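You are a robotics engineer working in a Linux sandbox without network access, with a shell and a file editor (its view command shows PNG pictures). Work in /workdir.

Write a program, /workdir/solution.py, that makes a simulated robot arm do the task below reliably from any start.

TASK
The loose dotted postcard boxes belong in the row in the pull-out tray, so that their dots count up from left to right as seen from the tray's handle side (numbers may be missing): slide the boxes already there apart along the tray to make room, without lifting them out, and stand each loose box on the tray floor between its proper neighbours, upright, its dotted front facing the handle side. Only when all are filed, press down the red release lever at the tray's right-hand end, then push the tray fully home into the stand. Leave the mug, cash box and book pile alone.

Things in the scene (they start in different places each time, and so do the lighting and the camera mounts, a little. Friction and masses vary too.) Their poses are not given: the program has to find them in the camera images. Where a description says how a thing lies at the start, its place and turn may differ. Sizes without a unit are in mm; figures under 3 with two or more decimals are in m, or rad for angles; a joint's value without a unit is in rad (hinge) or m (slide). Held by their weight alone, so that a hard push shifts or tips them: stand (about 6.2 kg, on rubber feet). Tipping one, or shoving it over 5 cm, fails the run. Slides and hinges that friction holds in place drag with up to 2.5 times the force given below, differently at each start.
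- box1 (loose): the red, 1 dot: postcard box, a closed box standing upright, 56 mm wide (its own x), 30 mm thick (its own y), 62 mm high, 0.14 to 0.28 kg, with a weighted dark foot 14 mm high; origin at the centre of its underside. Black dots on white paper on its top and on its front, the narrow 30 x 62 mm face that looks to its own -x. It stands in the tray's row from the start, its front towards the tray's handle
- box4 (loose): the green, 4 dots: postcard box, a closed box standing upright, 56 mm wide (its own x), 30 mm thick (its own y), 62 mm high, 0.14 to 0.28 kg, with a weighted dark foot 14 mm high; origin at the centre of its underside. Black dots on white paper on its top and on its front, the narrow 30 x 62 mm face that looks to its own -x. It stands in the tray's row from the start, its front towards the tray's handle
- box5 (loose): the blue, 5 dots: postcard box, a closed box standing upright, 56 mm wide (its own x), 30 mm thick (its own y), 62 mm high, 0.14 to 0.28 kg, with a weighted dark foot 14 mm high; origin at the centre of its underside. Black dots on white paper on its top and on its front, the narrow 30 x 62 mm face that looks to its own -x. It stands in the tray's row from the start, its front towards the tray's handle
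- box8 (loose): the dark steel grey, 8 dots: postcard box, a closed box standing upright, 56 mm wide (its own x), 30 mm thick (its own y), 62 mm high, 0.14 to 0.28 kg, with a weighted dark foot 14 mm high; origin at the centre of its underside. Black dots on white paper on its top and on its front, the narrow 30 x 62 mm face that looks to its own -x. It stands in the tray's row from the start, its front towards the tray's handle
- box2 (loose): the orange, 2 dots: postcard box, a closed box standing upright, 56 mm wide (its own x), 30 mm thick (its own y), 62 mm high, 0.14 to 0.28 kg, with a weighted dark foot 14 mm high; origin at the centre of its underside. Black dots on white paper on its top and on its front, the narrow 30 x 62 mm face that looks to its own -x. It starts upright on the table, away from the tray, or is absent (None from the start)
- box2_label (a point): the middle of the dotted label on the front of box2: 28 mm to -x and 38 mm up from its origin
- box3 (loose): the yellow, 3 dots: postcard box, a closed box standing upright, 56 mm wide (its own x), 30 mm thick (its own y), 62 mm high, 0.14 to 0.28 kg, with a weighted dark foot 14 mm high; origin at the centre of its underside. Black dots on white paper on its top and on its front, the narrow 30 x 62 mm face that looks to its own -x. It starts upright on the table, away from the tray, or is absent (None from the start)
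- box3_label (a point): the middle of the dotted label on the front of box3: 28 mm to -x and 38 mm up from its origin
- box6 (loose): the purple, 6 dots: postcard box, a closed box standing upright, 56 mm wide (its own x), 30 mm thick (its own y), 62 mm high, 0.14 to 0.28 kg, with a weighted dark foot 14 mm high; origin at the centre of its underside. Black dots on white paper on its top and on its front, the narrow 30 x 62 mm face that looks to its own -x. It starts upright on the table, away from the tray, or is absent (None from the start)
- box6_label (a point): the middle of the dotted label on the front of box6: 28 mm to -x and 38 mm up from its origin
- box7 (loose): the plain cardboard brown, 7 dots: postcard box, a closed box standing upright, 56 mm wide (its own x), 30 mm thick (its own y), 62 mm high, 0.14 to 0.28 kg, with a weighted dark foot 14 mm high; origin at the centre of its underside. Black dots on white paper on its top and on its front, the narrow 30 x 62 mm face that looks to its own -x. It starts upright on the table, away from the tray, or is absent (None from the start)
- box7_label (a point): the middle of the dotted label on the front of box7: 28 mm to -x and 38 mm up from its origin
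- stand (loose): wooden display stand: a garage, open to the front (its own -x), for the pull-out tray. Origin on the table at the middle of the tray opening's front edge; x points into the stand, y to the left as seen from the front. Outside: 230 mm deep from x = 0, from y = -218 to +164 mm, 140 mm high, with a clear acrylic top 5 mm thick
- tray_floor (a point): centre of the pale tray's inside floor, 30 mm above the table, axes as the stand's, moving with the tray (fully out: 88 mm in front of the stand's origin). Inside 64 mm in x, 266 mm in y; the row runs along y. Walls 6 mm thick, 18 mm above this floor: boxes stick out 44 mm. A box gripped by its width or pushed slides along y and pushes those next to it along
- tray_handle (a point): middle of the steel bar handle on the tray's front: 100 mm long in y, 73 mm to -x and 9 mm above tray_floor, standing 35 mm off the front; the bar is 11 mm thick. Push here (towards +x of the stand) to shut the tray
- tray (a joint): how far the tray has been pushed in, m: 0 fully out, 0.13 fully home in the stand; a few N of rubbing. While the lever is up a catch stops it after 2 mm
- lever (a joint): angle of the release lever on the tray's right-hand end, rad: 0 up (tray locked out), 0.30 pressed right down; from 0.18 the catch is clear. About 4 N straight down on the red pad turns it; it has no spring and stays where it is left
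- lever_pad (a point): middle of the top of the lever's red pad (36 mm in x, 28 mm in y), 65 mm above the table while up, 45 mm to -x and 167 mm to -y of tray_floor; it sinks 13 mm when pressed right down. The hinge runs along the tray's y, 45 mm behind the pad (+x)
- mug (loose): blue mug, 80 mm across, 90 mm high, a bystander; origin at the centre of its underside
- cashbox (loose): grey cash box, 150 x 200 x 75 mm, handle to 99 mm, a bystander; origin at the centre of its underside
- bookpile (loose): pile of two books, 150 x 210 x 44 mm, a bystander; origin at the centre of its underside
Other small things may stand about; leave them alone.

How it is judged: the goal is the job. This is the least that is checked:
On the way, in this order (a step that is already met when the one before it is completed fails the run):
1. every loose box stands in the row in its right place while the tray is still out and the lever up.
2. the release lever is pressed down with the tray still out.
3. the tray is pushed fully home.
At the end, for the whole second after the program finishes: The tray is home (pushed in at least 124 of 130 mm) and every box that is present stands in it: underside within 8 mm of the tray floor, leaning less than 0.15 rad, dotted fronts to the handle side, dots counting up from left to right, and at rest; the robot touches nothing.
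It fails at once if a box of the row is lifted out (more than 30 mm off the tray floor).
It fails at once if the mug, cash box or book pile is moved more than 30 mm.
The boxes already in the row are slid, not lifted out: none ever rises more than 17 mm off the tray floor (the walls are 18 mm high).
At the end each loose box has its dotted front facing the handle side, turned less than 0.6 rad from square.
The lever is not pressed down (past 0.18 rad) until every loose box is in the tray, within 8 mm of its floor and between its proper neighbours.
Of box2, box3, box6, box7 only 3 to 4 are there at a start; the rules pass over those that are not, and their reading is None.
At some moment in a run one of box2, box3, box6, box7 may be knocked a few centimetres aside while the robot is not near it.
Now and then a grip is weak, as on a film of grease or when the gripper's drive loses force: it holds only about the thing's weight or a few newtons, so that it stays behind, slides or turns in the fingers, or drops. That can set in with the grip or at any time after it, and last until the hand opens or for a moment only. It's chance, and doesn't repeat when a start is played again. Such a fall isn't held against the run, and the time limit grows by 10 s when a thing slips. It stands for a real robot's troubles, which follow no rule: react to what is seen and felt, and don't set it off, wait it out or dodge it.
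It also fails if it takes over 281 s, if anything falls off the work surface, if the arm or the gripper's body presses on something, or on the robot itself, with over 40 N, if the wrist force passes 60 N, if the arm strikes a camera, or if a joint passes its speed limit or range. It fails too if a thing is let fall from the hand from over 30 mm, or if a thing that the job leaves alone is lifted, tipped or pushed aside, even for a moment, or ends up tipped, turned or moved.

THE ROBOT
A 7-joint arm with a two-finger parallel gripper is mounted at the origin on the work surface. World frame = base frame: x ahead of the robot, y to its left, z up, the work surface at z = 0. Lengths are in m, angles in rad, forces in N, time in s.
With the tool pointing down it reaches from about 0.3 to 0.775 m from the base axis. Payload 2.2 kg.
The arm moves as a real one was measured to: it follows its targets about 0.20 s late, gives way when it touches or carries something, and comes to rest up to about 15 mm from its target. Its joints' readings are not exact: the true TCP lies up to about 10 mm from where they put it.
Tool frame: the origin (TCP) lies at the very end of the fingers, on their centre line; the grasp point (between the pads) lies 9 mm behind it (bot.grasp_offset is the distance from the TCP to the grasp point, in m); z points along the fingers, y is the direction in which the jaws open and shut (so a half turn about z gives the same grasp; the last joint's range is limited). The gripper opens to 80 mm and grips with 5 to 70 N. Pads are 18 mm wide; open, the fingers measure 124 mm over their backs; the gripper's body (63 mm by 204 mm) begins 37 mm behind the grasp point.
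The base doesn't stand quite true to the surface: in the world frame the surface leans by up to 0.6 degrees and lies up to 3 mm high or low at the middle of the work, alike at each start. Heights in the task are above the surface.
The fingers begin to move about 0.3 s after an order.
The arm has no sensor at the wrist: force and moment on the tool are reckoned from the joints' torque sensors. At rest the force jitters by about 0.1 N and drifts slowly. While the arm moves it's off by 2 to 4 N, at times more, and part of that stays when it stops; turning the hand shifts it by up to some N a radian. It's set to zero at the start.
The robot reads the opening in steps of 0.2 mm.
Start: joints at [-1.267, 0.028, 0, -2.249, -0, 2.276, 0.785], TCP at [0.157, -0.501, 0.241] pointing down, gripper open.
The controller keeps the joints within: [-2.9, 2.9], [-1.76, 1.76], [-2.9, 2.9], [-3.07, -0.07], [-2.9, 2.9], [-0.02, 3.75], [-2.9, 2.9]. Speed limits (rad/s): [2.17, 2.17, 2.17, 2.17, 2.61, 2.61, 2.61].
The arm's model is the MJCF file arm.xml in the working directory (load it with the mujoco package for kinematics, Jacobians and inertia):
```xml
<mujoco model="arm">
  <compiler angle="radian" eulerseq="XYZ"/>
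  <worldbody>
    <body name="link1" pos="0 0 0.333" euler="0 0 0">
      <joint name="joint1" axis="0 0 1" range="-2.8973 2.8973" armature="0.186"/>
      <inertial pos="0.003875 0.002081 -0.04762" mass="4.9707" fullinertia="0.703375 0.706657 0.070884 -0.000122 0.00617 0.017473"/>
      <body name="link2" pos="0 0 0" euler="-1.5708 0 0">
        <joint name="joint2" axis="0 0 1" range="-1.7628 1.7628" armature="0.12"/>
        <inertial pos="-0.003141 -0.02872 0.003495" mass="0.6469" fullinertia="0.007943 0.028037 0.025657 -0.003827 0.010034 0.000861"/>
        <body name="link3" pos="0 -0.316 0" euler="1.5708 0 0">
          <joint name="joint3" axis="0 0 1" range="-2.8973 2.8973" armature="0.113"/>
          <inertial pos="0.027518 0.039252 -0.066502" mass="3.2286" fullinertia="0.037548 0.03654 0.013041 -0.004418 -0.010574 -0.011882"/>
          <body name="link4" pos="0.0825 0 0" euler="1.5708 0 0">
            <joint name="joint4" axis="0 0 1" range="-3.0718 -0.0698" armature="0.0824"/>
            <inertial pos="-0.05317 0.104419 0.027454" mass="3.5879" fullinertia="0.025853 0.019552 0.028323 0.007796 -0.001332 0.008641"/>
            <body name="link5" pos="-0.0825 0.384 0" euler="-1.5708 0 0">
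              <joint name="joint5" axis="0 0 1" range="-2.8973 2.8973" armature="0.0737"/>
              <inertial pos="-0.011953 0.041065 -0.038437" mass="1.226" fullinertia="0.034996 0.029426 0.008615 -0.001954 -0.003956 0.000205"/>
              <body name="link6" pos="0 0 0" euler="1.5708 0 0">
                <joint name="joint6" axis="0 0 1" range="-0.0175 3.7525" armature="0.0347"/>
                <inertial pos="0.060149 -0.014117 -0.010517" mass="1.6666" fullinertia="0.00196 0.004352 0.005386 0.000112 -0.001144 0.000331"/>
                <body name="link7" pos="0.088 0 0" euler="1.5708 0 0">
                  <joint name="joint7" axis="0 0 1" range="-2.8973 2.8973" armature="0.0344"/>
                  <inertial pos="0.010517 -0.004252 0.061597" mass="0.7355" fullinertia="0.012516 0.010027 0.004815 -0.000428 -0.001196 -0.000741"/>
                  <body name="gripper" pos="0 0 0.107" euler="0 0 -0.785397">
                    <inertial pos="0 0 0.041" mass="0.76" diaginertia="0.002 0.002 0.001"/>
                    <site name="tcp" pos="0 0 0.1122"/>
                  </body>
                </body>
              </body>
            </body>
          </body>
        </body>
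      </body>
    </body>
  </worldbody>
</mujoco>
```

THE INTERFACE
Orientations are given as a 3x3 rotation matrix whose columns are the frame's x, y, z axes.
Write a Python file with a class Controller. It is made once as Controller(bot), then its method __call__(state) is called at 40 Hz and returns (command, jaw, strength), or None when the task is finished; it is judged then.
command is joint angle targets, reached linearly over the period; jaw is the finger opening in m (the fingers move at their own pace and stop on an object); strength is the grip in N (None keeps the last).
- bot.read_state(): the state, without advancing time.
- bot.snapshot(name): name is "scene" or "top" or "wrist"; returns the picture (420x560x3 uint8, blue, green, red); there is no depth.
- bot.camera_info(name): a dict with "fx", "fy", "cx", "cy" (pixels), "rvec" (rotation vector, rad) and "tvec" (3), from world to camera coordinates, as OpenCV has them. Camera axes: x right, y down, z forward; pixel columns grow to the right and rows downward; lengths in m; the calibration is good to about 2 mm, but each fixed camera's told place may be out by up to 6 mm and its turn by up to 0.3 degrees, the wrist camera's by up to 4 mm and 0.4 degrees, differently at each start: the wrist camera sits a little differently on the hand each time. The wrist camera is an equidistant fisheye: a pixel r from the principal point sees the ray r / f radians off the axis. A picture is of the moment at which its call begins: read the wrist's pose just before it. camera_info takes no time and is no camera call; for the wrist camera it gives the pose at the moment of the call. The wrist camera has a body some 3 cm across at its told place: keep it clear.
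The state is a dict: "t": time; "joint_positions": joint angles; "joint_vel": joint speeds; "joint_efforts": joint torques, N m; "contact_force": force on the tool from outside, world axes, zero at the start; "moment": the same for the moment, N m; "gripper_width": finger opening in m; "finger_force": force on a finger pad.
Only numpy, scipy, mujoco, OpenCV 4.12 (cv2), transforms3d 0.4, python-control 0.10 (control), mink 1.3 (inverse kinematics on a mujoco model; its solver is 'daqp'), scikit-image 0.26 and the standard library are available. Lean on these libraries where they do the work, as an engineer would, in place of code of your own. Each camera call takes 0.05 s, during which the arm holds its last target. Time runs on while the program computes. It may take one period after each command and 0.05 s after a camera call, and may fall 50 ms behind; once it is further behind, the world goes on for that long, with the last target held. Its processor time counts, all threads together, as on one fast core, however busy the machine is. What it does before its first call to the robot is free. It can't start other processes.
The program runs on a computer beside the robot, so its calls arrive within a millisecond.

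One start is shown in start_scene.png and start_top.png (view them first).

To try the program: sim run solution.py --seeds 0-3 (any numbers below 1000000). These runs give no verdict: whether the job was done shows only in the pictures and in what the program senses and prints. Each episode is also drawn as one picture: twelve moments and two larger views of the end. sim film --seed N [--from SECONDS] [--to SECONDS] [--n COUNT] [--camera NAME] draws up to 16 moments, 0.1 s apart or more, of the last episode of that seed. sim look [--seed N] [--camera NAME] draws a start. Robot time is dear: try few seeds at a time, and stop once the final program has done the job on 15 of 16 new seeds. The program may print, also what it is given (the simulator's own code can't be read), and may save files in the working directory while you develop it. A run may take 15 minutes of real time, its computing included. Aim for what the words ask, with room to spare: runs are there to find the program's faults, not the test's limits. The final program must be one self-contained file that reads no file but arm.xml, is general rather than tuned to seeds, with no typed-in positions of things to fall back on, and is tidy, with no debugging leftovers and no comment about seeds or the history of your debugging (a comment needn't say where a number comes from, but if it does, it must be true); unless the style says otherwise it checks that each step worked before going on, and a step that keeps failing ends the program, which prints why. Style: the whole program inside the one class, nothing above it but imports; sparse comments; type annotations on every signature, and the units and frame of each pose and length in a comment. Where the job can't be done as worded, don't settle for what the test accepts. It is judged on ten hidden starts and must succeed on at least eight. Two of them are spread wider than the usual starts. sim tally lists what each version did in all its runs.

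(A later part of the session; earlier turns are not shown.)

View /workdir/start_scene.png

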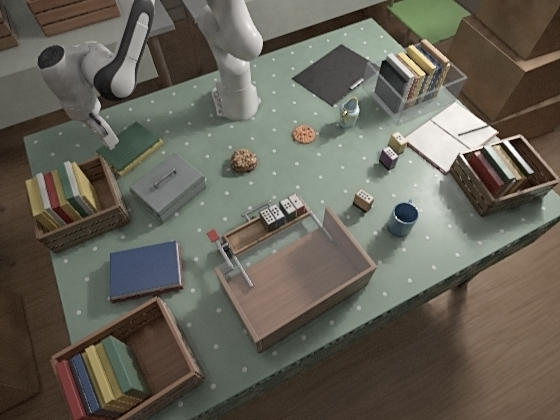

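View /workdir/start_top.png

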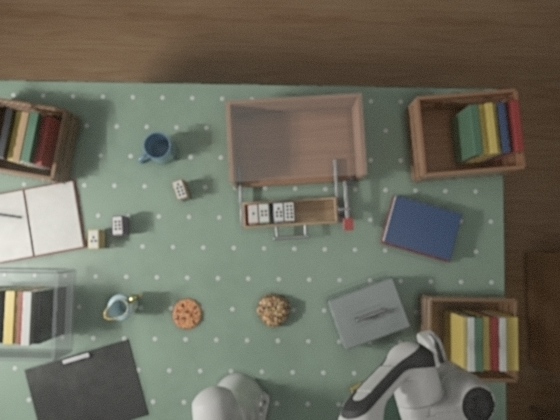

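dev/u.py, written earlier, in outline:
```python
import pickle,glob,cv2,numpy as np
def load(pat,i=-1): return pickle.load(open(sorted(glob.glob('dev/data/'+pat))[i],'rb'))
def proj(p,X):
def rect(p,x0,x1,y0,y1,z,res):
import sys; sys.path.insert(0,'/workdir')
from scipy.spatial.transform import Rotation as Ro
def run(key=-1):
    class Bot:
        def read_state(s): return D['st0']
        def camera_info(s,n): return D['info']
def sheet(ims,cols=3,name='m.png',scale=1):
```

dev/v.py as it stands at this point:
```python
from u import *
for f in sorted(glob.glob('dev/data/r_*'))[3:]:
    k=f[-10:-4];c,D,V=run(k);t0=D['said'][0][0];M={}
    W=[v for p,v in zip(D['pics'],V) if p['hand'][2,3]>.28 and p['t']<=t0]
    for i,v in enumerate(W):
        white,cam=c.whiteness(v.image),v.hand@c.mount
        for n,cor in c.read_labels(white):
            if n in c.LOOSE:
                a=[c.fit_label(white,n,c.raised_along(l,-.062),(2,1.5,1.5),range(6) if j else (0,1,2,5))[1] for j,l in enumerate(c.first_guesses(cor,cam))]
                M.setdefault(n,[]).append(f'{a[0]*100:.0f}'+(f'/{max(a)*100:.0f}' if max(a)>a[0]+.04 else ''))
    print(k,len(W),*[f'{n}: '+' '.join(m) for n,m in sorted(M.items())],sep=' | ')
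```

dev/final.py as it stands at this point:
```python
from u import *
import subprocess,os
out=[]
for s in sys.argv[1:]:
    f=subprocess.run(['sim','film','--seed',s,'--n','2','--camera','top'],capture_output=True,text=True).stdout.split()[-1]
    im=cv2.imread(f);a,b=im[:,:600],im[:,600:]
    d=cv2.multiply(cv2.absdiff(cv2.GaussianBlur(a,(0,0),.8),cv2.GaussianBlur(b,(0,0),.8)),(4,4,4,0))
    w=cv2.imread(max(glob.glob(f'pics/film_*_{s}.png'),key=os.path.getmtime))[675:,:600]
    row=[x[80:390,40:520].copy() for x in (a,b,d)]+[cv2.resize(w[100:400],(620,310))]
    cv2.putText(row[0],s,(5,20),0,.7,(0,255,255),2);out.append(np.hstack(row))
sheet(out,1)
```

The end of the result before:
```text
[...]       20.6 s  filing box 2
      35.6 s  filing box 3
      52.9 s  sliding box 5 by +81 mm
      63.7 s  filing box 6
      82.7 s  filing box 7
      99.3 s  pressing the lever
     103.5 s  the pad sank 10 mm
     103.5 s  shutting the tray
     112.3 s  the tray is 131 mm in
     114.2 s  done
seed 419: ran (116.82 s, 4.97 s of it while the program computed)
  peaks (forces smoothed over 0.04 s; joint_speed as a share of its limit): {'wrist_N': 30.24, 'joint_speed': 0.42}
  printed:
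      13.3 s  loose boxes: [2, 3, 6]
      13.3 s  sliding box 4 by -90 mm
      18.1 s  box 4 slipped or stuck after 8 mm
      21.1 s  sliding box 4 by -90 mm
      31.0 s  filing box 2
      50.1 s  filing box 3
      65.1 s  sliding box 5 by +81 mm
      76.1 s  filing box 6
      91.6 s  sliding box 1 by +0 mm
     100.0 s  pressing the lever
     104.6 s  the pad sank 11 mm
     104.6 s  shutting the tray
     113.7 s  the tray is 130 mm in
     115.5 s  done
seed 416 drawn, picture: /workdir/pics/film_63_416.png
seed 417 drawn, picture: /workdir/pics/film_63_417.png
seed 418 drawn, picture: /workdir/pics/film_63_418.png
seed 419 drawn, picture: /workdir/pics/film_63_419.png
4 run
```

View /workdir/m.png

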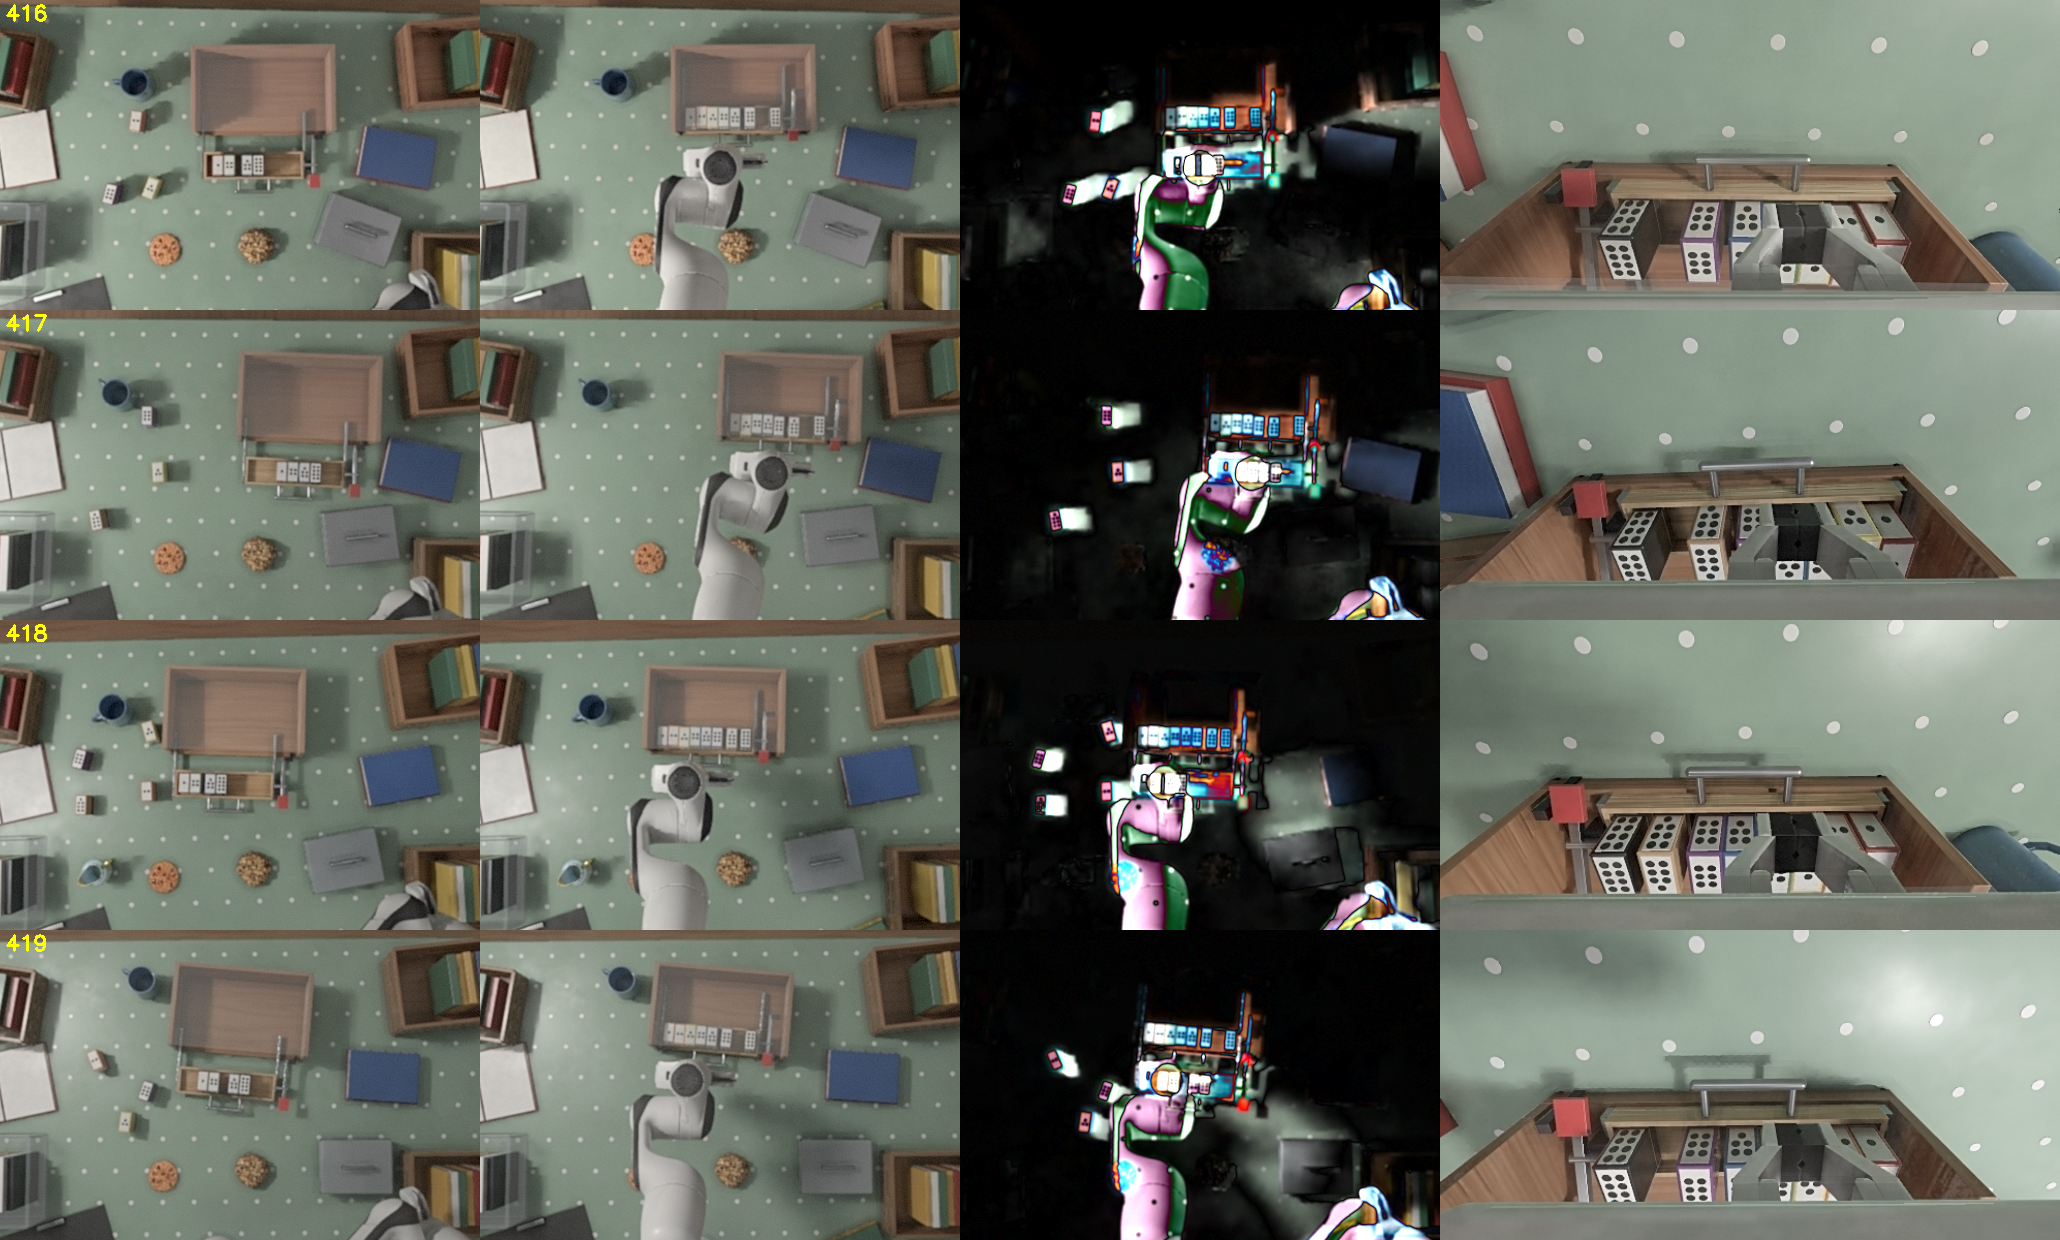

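```bash
cd /workdir && a=$(sim film --seed 419 --from 85.5 --to 100 --n 12 --camera wrist | awk '{print $NF}'); b=$(sim film --seed 416 --from 4.6 --to 34 --n 8 --camera top | awk '{print $NF}'); c=$(sim film --seed 419 --from 91.3 --to 99.8 --n 2 --camera wrist | awk '{print $NF}'); python -c "
import cv2,numpy as np
cv2.imwrite('m.png',np.vstack([cv2.imread(f) for f in ('$a','$c','$b')]))"
```

View /workdir/m.png

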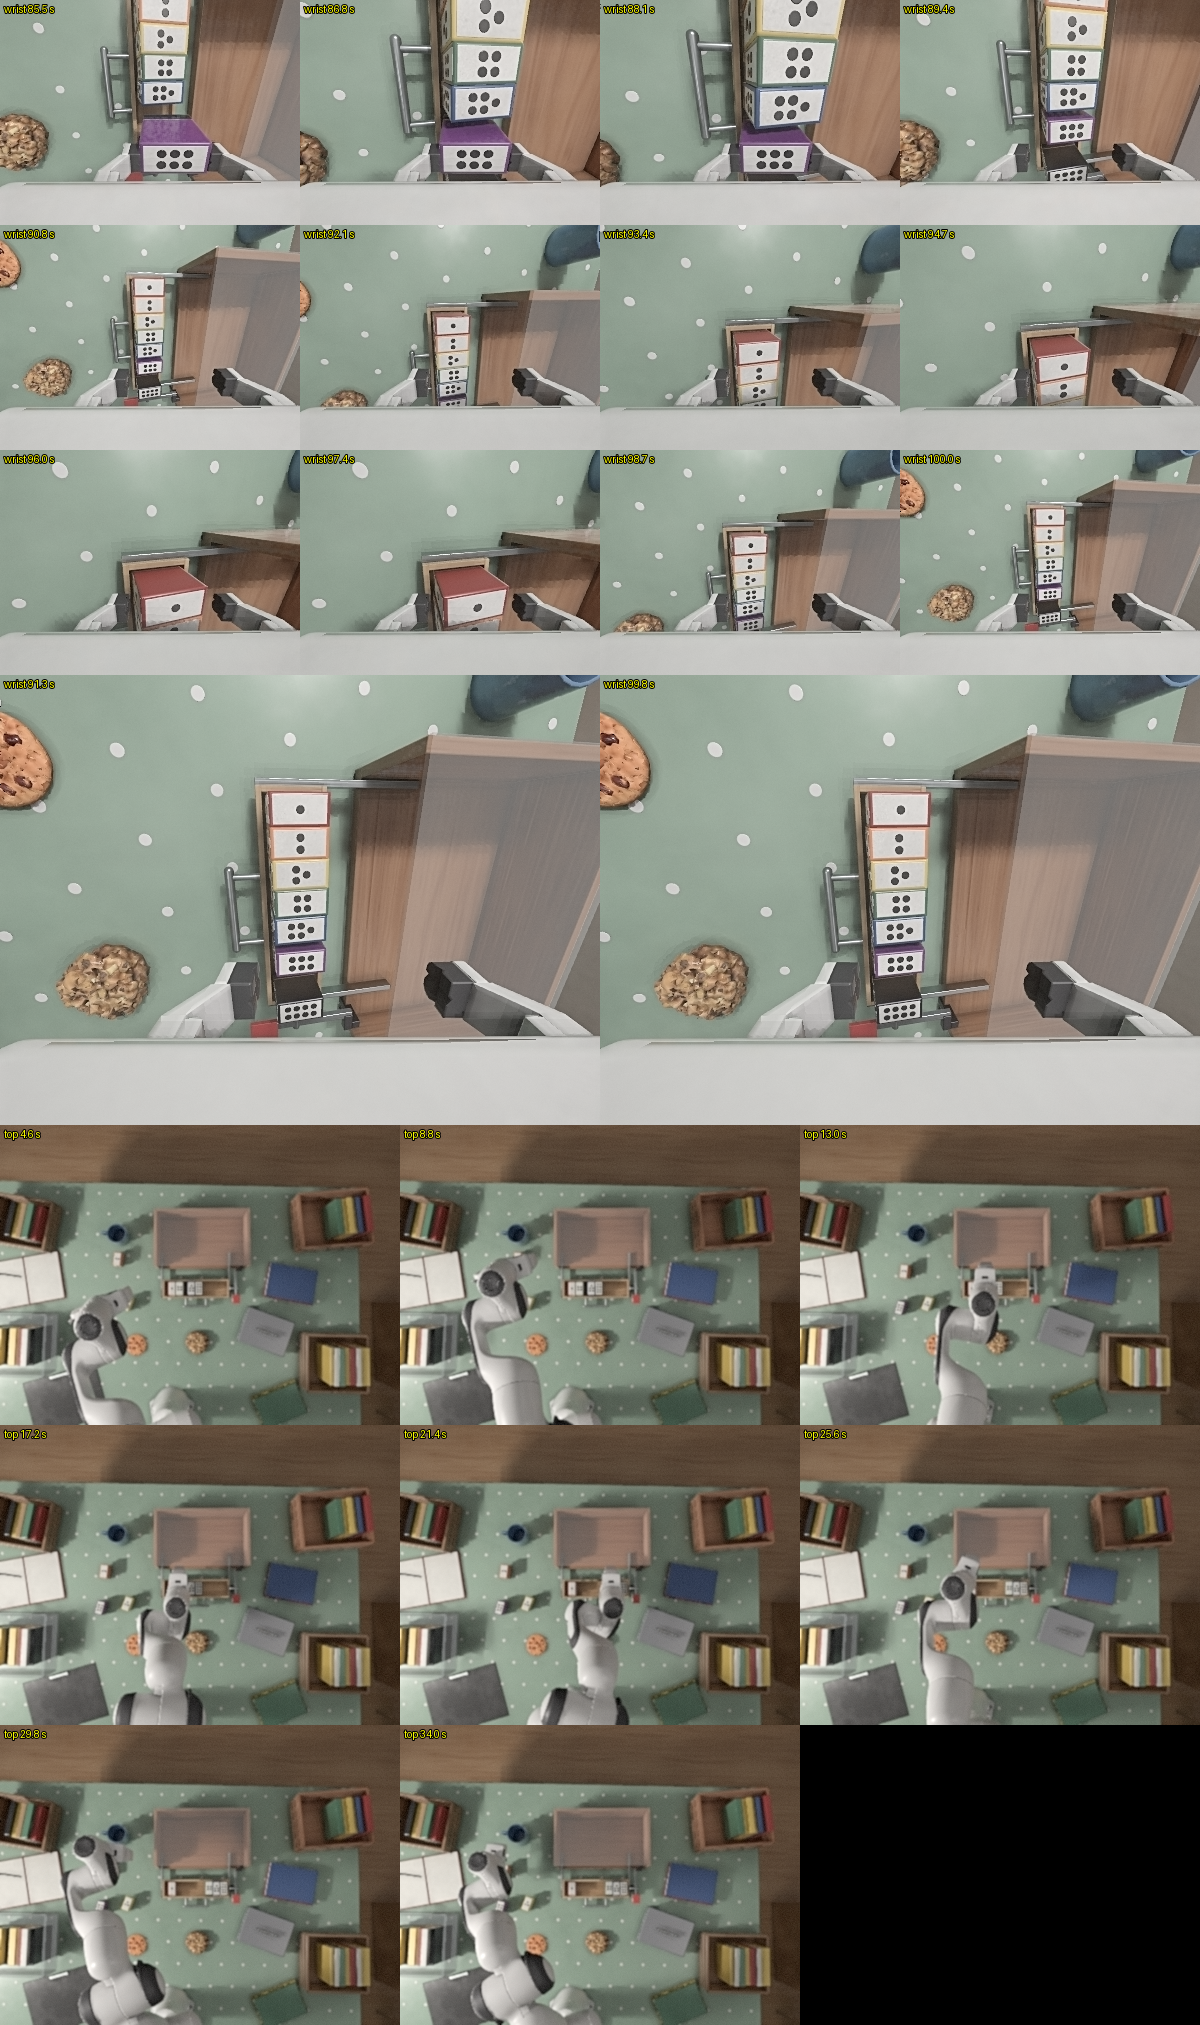

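```bash
cd /workdir && cat > dev/v.py <<'EOF'
from u import *
R={}
for f in sorted(glob.glob('dev/data/r_*'))[12:]:
    k=f[-10:-4];c,D,V=run(k)
    for p,v in zip(D['pics'],V):
        if 'det' not in p: continue
        h=np.linalg.inv(p['tray'])@p['hand']
        if abs(h[2,3]-.2)<.006 and np.linalg.norm(h[:2,3])<.08:
            c.tray=c.at_height(p['tray'],np.median([c.raised_along(p['det'][n],.062)[2,3] for n in c.ROW if n in p['det']])-.062)
            for n,b in p['det'].items():
                t=c.in_tray(c.raised_along(b,.062))
                if abs(t[0,3])<.02 and abs(t[1,3])<.14:
                    r=(t[0,3]*1e3,abs(t[1,3]*1e3),t[2,3]*1e3-62,np.arccos(min(1,t[2,2])));R.setdefault(n,[]).append(r)
                    if abs(r[2])>6 or r[3]>.05: print(k,round(p['t']),n,np.round(r,2))
for n,r in sorted(R.items()): print(n,len(r),'min',np.round(np.min(r,0),2),'mean',np.round(np.mean(r,0),2),'max',np.round(np.max(r,0),2))
EOF
python dev/v.py
```

```text
382.60 63 1 [  2.8  118.42  -6.85   0.14]
726.37 77 1 [ -4.56 118.86  -3.8    0.12]
1 107 min [-4.56 43.13 -6.85  0.  ] mean [ 1.23 99.74 -3.46  0.  ] max [  4.77 119.52  -0.7    0.14]
2 64 min [-4.22 23.6  -4.5   0.  ] mean [ 2.3  76.69 -2.19  0.  ] max [ 6.05 88.93 -0.75  0.  ]
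3 53 min [-2.7   6.23 -5.81  0.  ] mean [ 2.84 52.05 -3.78  0.  ] max [ 6.35 88.   -2.26  0.  ]
4 107 min [-2.38  8.34 -0.67  0.  ] mean [ 2.17 43.2   0.5   0.  ] max [ 5.93 86.86  1.27  0.  ]
5 107 min [-1.63  2.89 -1.19  0.  ] mean [ 0.75 39.51 -0.49  0.  ] max [ 4.18 88.05  0.99  0.  ]
6 28 min [-1.61  2.96 -0.04  0.  ] mean [ 2.88 27.04  1.32  0.  ] max [ 6.2 46.4  2.4  0. ]
7 13 min [-1.21 45.83 -0.26  0.  ] mean [ 2.57 67.51  1.02  0.  ] max [ 4.3  77.16  2.33  0.  ]
8 107 min [-1.42  7.7   0.33  0.  ] mean [ 0.78 98.14  2.25  0.  ] max [  4.29 117.65   4.1    0.  ]
```

```bash
cd /workdir && sim run solution.py --seeds 420-423; python dev/final.py 420 421 422 423
```

View /workdir/m.png

```text
seed 420: ran (122.99 s, 5.17 s of it while the program computed)
  peaks (forces smoothed over 0.04 s; joint_speed as a share of its limit): {'wrist_N': 28.38, 'joint_speed': 0.56}
  printed:
       9.0 s  loose boxes: [2, 3, 6, 7]
       9.0 s  sliding box 4 by -122 mm
      23.7 s  filing box 2
      40.5 s  filing box 3
      57.1 s  sliding box 5 by +81 mm
      68.7 s  filing box 6
      86.8 s  filing box 7
     106.6 s  pressing the lever
     111.0 s  the pad sank 13 mm
     111.0 s  shutting the tray
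     119.9 s  the tray is 131 mm in
     121.7 s  done
seed 421: ran (128.57 s, 4.89 s of it while the program computed)
  peaks (forces smoothed over 0.04 s; joint_speed as a share of its limit): {'wrist_N': 25.67, 'joint_speed': 0.59}
  printed:
       8.6 s  loose boxes: [2, 3, 6, 7]
       8.6 s  sliding box 1 by +79 mm
      20.9 s  filing box 2
      37.0 s  filing box 3
      53.6 s  sliding box 5 by +44 mm
      64.6 s  sliding box 8 by -40 mm
      77.2 s  filing box 6
      94.3 s  filing box 7
     112.3 s  pressing the lever
     116.6 s  the pad sank 11 mm
     116.6 s  shutting the tray
     125.4 s  the tray is 129 mm in
     127.3 s  done
seed 422: ran (101.22 s, 3.84 s of it while the program computed)
  peaks (forces smoothed over 0.04 s; joint_speed as a share of its limit): {'wrist_N': 28.26, 'joint_speed': 0.46}
  printed:
      13.1 s  loose boxes: [3, 6, 7]
      13.1 s  sliding box 4 by -103 mm
      23.1 s  filing box 3
      39.0 s  sliding box 5 by +112 mm
      52.0 s  filing box 6
      68.3 s  filing box 7
      84.8 s  pressing the lever
      89.5 s  the pad sank 14 mm
      89.5 s  shutting the tray
      98.1 s  the tray is 131 mm in
      99.9 s  done
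seed 423: ran (123.13 s, 4.61 s of it while the program computed)
  peaks (forces smoothed over 0.04 s; joint_speed as a share of its limit): {'wrist_N': 32.21, 'joint_speed': 0.52}
  printed:
       8.7 s  loose boxes: [2, 3, 6, 7]
       8.7 s  sliding box 4 by -87 mm
      20.8 s  filing box 2
      38.0 s  filing box 3
      54.1 s  sliding box 5 by +84 mm
      64.2 s  filing box 6
      72.5 s  box 6 slipped or stuck
      74.8 s  filing box 6
      90.8 s  filing box 7
     106.9 s  pressing the lever
     111.4 s  the pad sank 12 mm
     111.4 s  shutting the tray
     120.0 s  the tray is 131 mm in
     121.8 s  done
seed 420 drawn, picture: /workdir/pics/film_67_420.png
seed 421 drawn, picture: /workdir/pics/film_67_421.png
seed 422 drawn, picture: /workdir/pics/film_67_422.png
seed 423 drawn, picture: /workdir/pics/film_67_423.png
4 run
```

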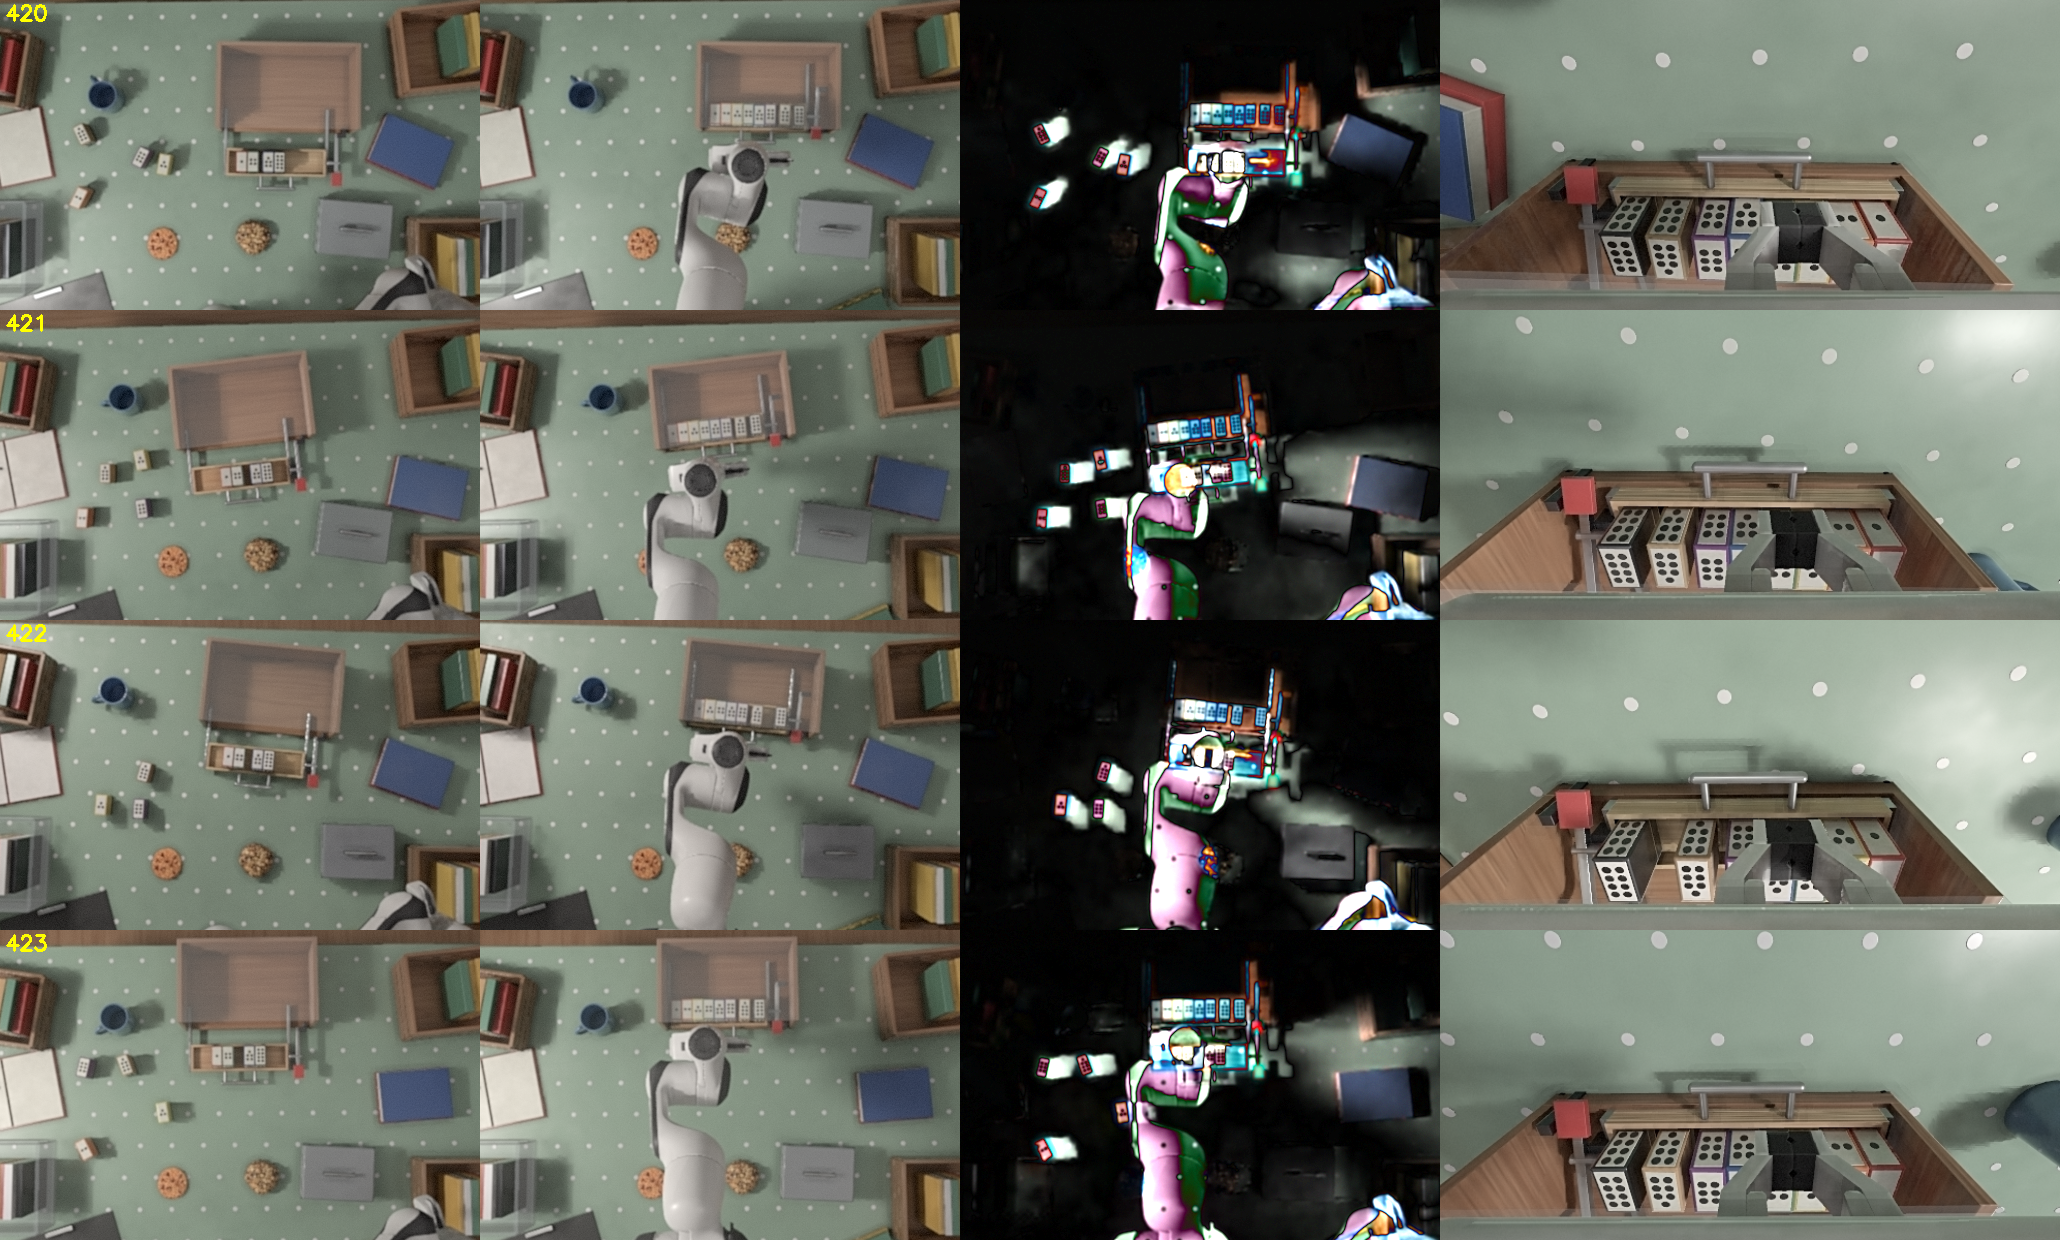

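```bash
cd /workdir && sim run solution.py --seeds 424-427; python dev/final.py 424 425 426 427; a=$(sim film --seed 412 --from 71.6 --to 74.4 --n 12 --camera wrist | awk '{print $NF}'); b=$(sim film --seed 423 --from 70.9 --to 73.7 --n 12 --camera wrist | awk '{print $NF}'); python -c "
import cv2,numpy as np
cv2.imwrite('m2.png',np.vstack([cv2.imread(f) for f in ('$a','$b')]))"
```

View /workdir/m.png

View /workdir/m2.png

```text
seed 424: ran (123.36 s, 4.23 s of it while the program computed)
  peaks (forces smoothed over 0.04 s; joint_speed as a share of its limit): {'wrist_N': 25.74, 'joint_speed': 0.58}
  printed:
       8.7 s  loose boxes: [2, 3, 6, 7]
       8.7 s  sliding box 4 by -80 mm
      19.9 s  filing box 2
      39.0 s  filing box 3
      59.9 s  sliding box 5 by +83 mm
      71.5 s  filing box 6
      89.2 s  filing box 7
     106.8 s  pressing the lever
     111.4 s  the pad sank 13 mm
     111.4 s  shutting the tray
     120.3 s  the tray is 131 mm in
     122.1 s  done
seed 425: ran (126.18 s, 5.36 s of it while the program computed)
  peaks (forces smoothed over 0.04 s; joint_speed as a share of its limit): {'wrist_N': 27.73, 'joint_speed': 0.59}
  printed:
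       9.1 s  loose boxes: [2, 3, 6, 7]
       9.1 s  sliding box 4 by -82 mm
      20.7 s  filing box 2
      41.0 s  filing box 3
      58.2 s  sliding box 5 by +81 mm
      70.1 s  filing box 6
      91.2 s  filing box 7
     109.6 s  pressing the lever
     114.1 s  the pad sank 14 mm
     114.1 s  shutting the tray
     123.0 s  the tray is 132 mm in
     124.9 s  done
seed 426: ran (104.62 s, 3.9 s of it while the program computed)
  peaks (forces smoothed over 0.04 s; joint_speed as a share of its limit): {'wrist_N': 27.55, 'joint_speed': 0.48}
  printed:
      13.3 s  loose boxes: [2, 6, 7]
      13.3 s  sliding box 4 by -125 mm
      26.2 s  filing box 2
      41.0 s  sliding box 5 by +111 mm
      52.6 s  filing box 6
      70.5 s  filing box 7
      88.2 s  pressing the lever
      92.8 s  the pad sank 11 mm
      92.8 s  shutting the tray
     101.5 s  the tray is 131 mm in
     103.3 s  done
seed 427: ran (122.17 s, 5.45 s of it while the program computed)
  peaks (forces smoothed over 0.04 s; joint_speed as a share of its limit): {'wrist_N': 29.01, 'joint_speed': 0.6}
  printed:
       8.8 s  loose boxes: [2, 3, 6, 7]
       8.8 s  sliding box 4 by -93 mm
      13.2 s  box 4 slipped or stuck after 8 mm
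      16.1 s  sliding box 4 by -92 mm
      25.7 s  filing box 2
      41.8 s  filing box 3
      61.2 s  sliding box 5 by +82 mm
      71.7 s  filing box 6
      89.6 s  filing box 7
     106.0 s  pressing the lever
     110.5 s  the pad sank 13 mm
     110.5 s  shutting the tray
     119.1 s  the tray is 130 mm in
     120.9 s  done
seed 424 drawn, picture: /workdir/pics/film_71_424.png
seed 425 drawn, picture: /workdir/pics/film_71_425.png
seed 426 drawn, picture: /workdir/pics/film_71_426.png
seed 427 drawn, picture: /workdir/pics/film_71_427.png
4 run
```

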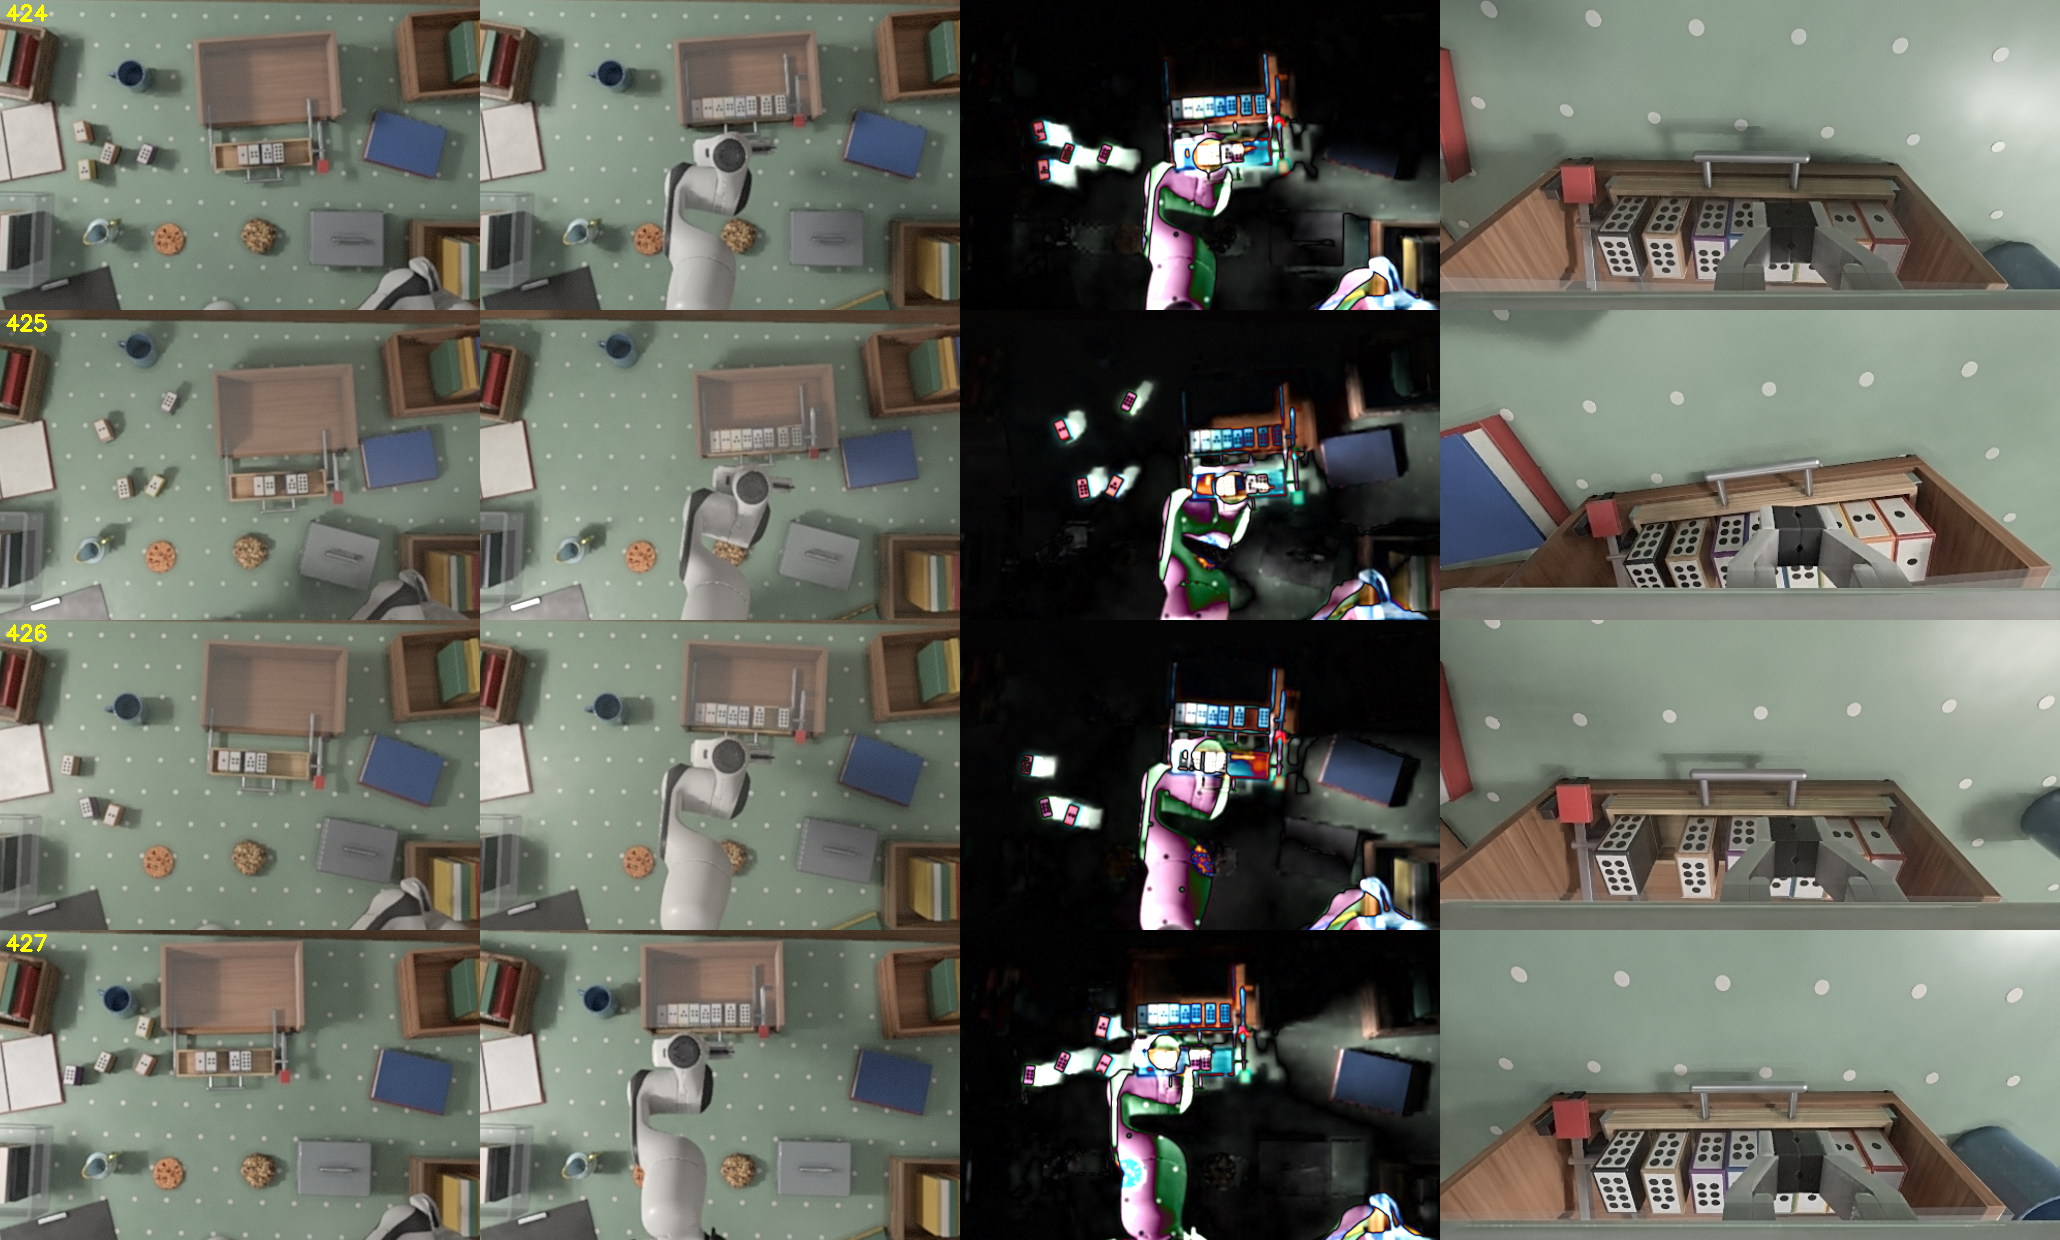

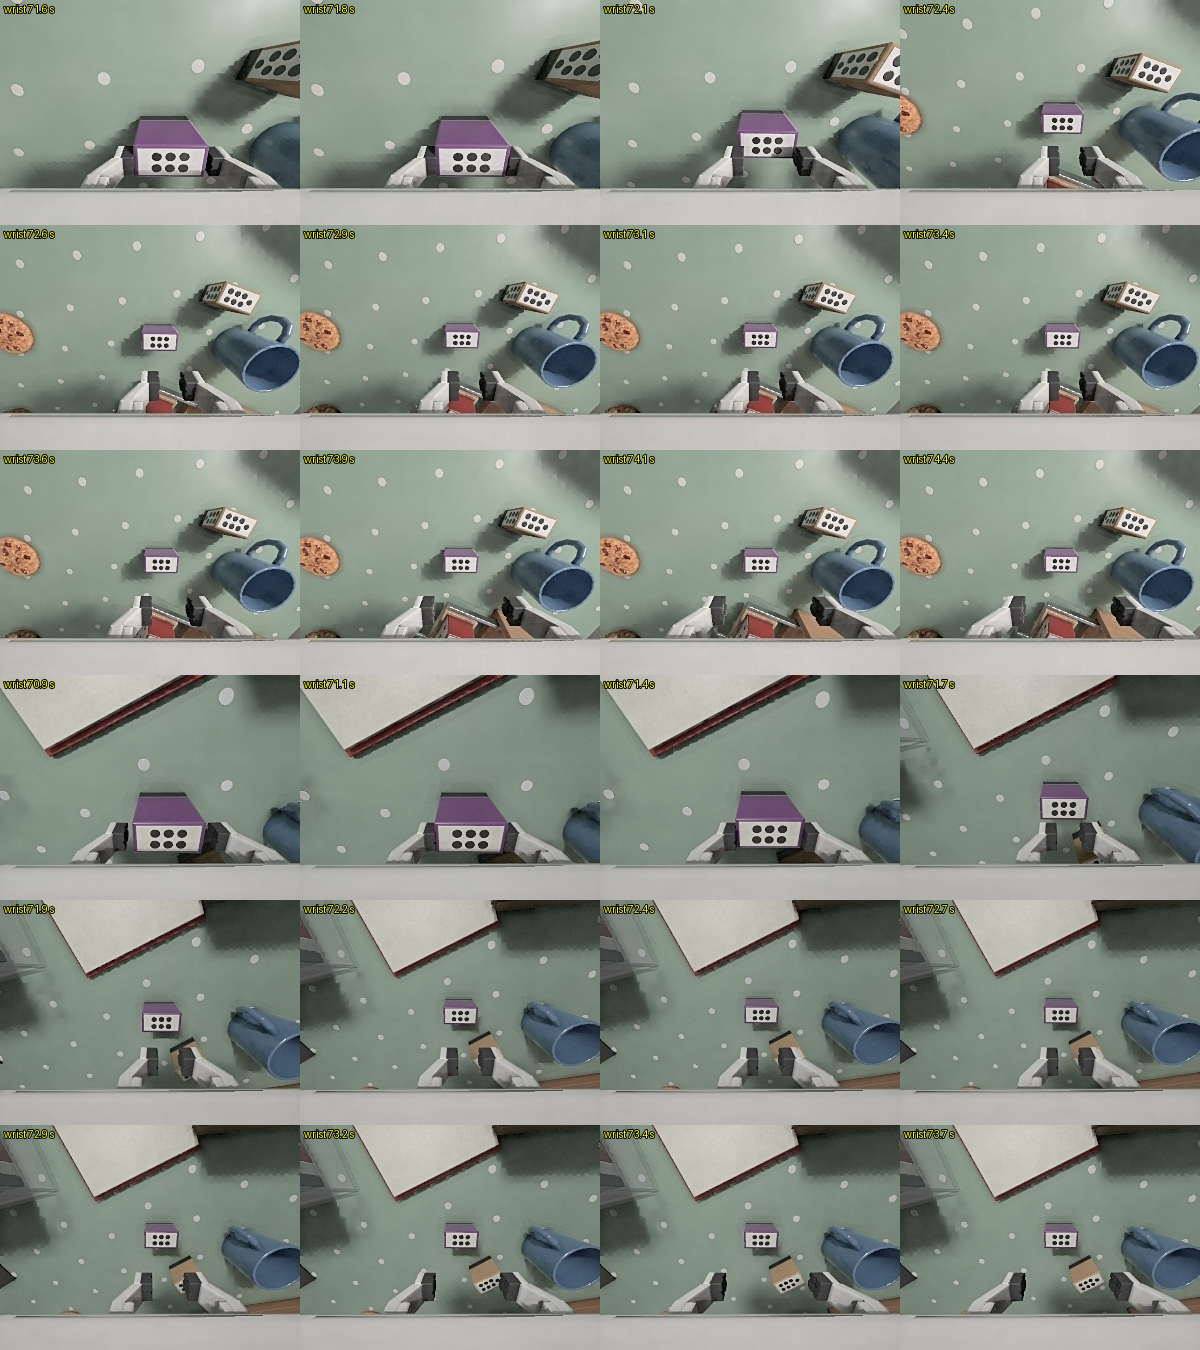

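```bash
cd /workdir && md5sum solution.py; wc -l solution.py; awk 'length>120' solution.py; grep -n -i -E "seed|debug|todo|pickle|open\(|imwrite" solution.py; grep -n "print(\|\.xml" solution.py; python - <<'EOF'
import ast,re
src=open('/workdir/solution.py').read();t=ast.parse(src)
print({type(n).__name__ for n in t.body})
for n in ast.walk(t):
    if isinstance(n,ast.FunctionDef):
        if n.returns is None or any(a.annotation is None and a.arg!='self' for a in n.args.args): print('unannotated',n.name)
        if not n.name.startswith('__') and len(re.findall(r'\b'+n.name+r'\b',src))<2: print('unused',n.name)
EOF
sim tally | tail -40
```

```text
256f9afaa00f3faed90c56e233e6bdd2  solution.py
1119 solution.py
76:        self.model = mujoco.MjModel.from_xml_path("arm.xml")
128:        print(f"{self.state['t']:6.1f} s  {text}")
{'ClassDef', 'ImportFrom', 'Import'}
versions 1-6: 21 runs
version 7, logged.py: 2 runs, on seeds 0,3; peak wrist force 22 N, highest fall 70 mm, largest shift of a thing to be left alone 0 mm
version 8, logged.py: 2 runs, on seeds 0,3; peak wrist force 23 N, highest fall 92 mm, largest shift of a thing to be left alone 0 mm
version 9, logged.py: 1 runs, on seeds 3; peak wrist force 20 N, highest fall 52 mm, largest shift of a thing to be left alone 0 mm
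version 10, logged.py: 4 runs, on seeds 100-103; peak wrist force 30 N, highest fall 0 mm, largest shift of a thing to be left alone 0 mm
version 11, logged.py: 4 runs, on seeds 200-203; peak wrist force 30 N, highest fall 0 mm, largest shift of a thing to be left alone 0 mm
version 12, logged.py: 4 runs, on seeds 200,300-302; peak wrist force 29 N, highest fall 0 mm, largest shift of a thing to be left alone 13 mm
version 13, logged.py: 2 runs, on seeds 300,302; peak wrist force 27 N, highest fall 0 mm, largest shift of a thing to be left alone 0 mm
version 14, logged.py: 1 runs, on seeds 27; peak wrist force 27 N, highest fall 0 mm, largest shift of a thing to be left alone 0 mm
version 15, solution.py: 12 runs, on seeds 400-411; peak wrist force 30 N, highest fall 0 mm, largest shift of a thing to be left alone 0 mm
version 16, logged.py: 1 runs, on seeds 411; peak wrist force 2 N, highest fall 0 mm, largest shift of a thing to be left alone 0 mm
version 17, logged.py: 1 runs, on seeds 411; peak wrist force 29 N, highest fall 0 mm, largest shift of a thing to be left alone 0 mm
version 18, solution.py as it stands: 16 runs, on seeds 412-427; peak wrist force 32 N, highest fall 0 mm, largest shift of a thing to be left alone 0 mm
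```

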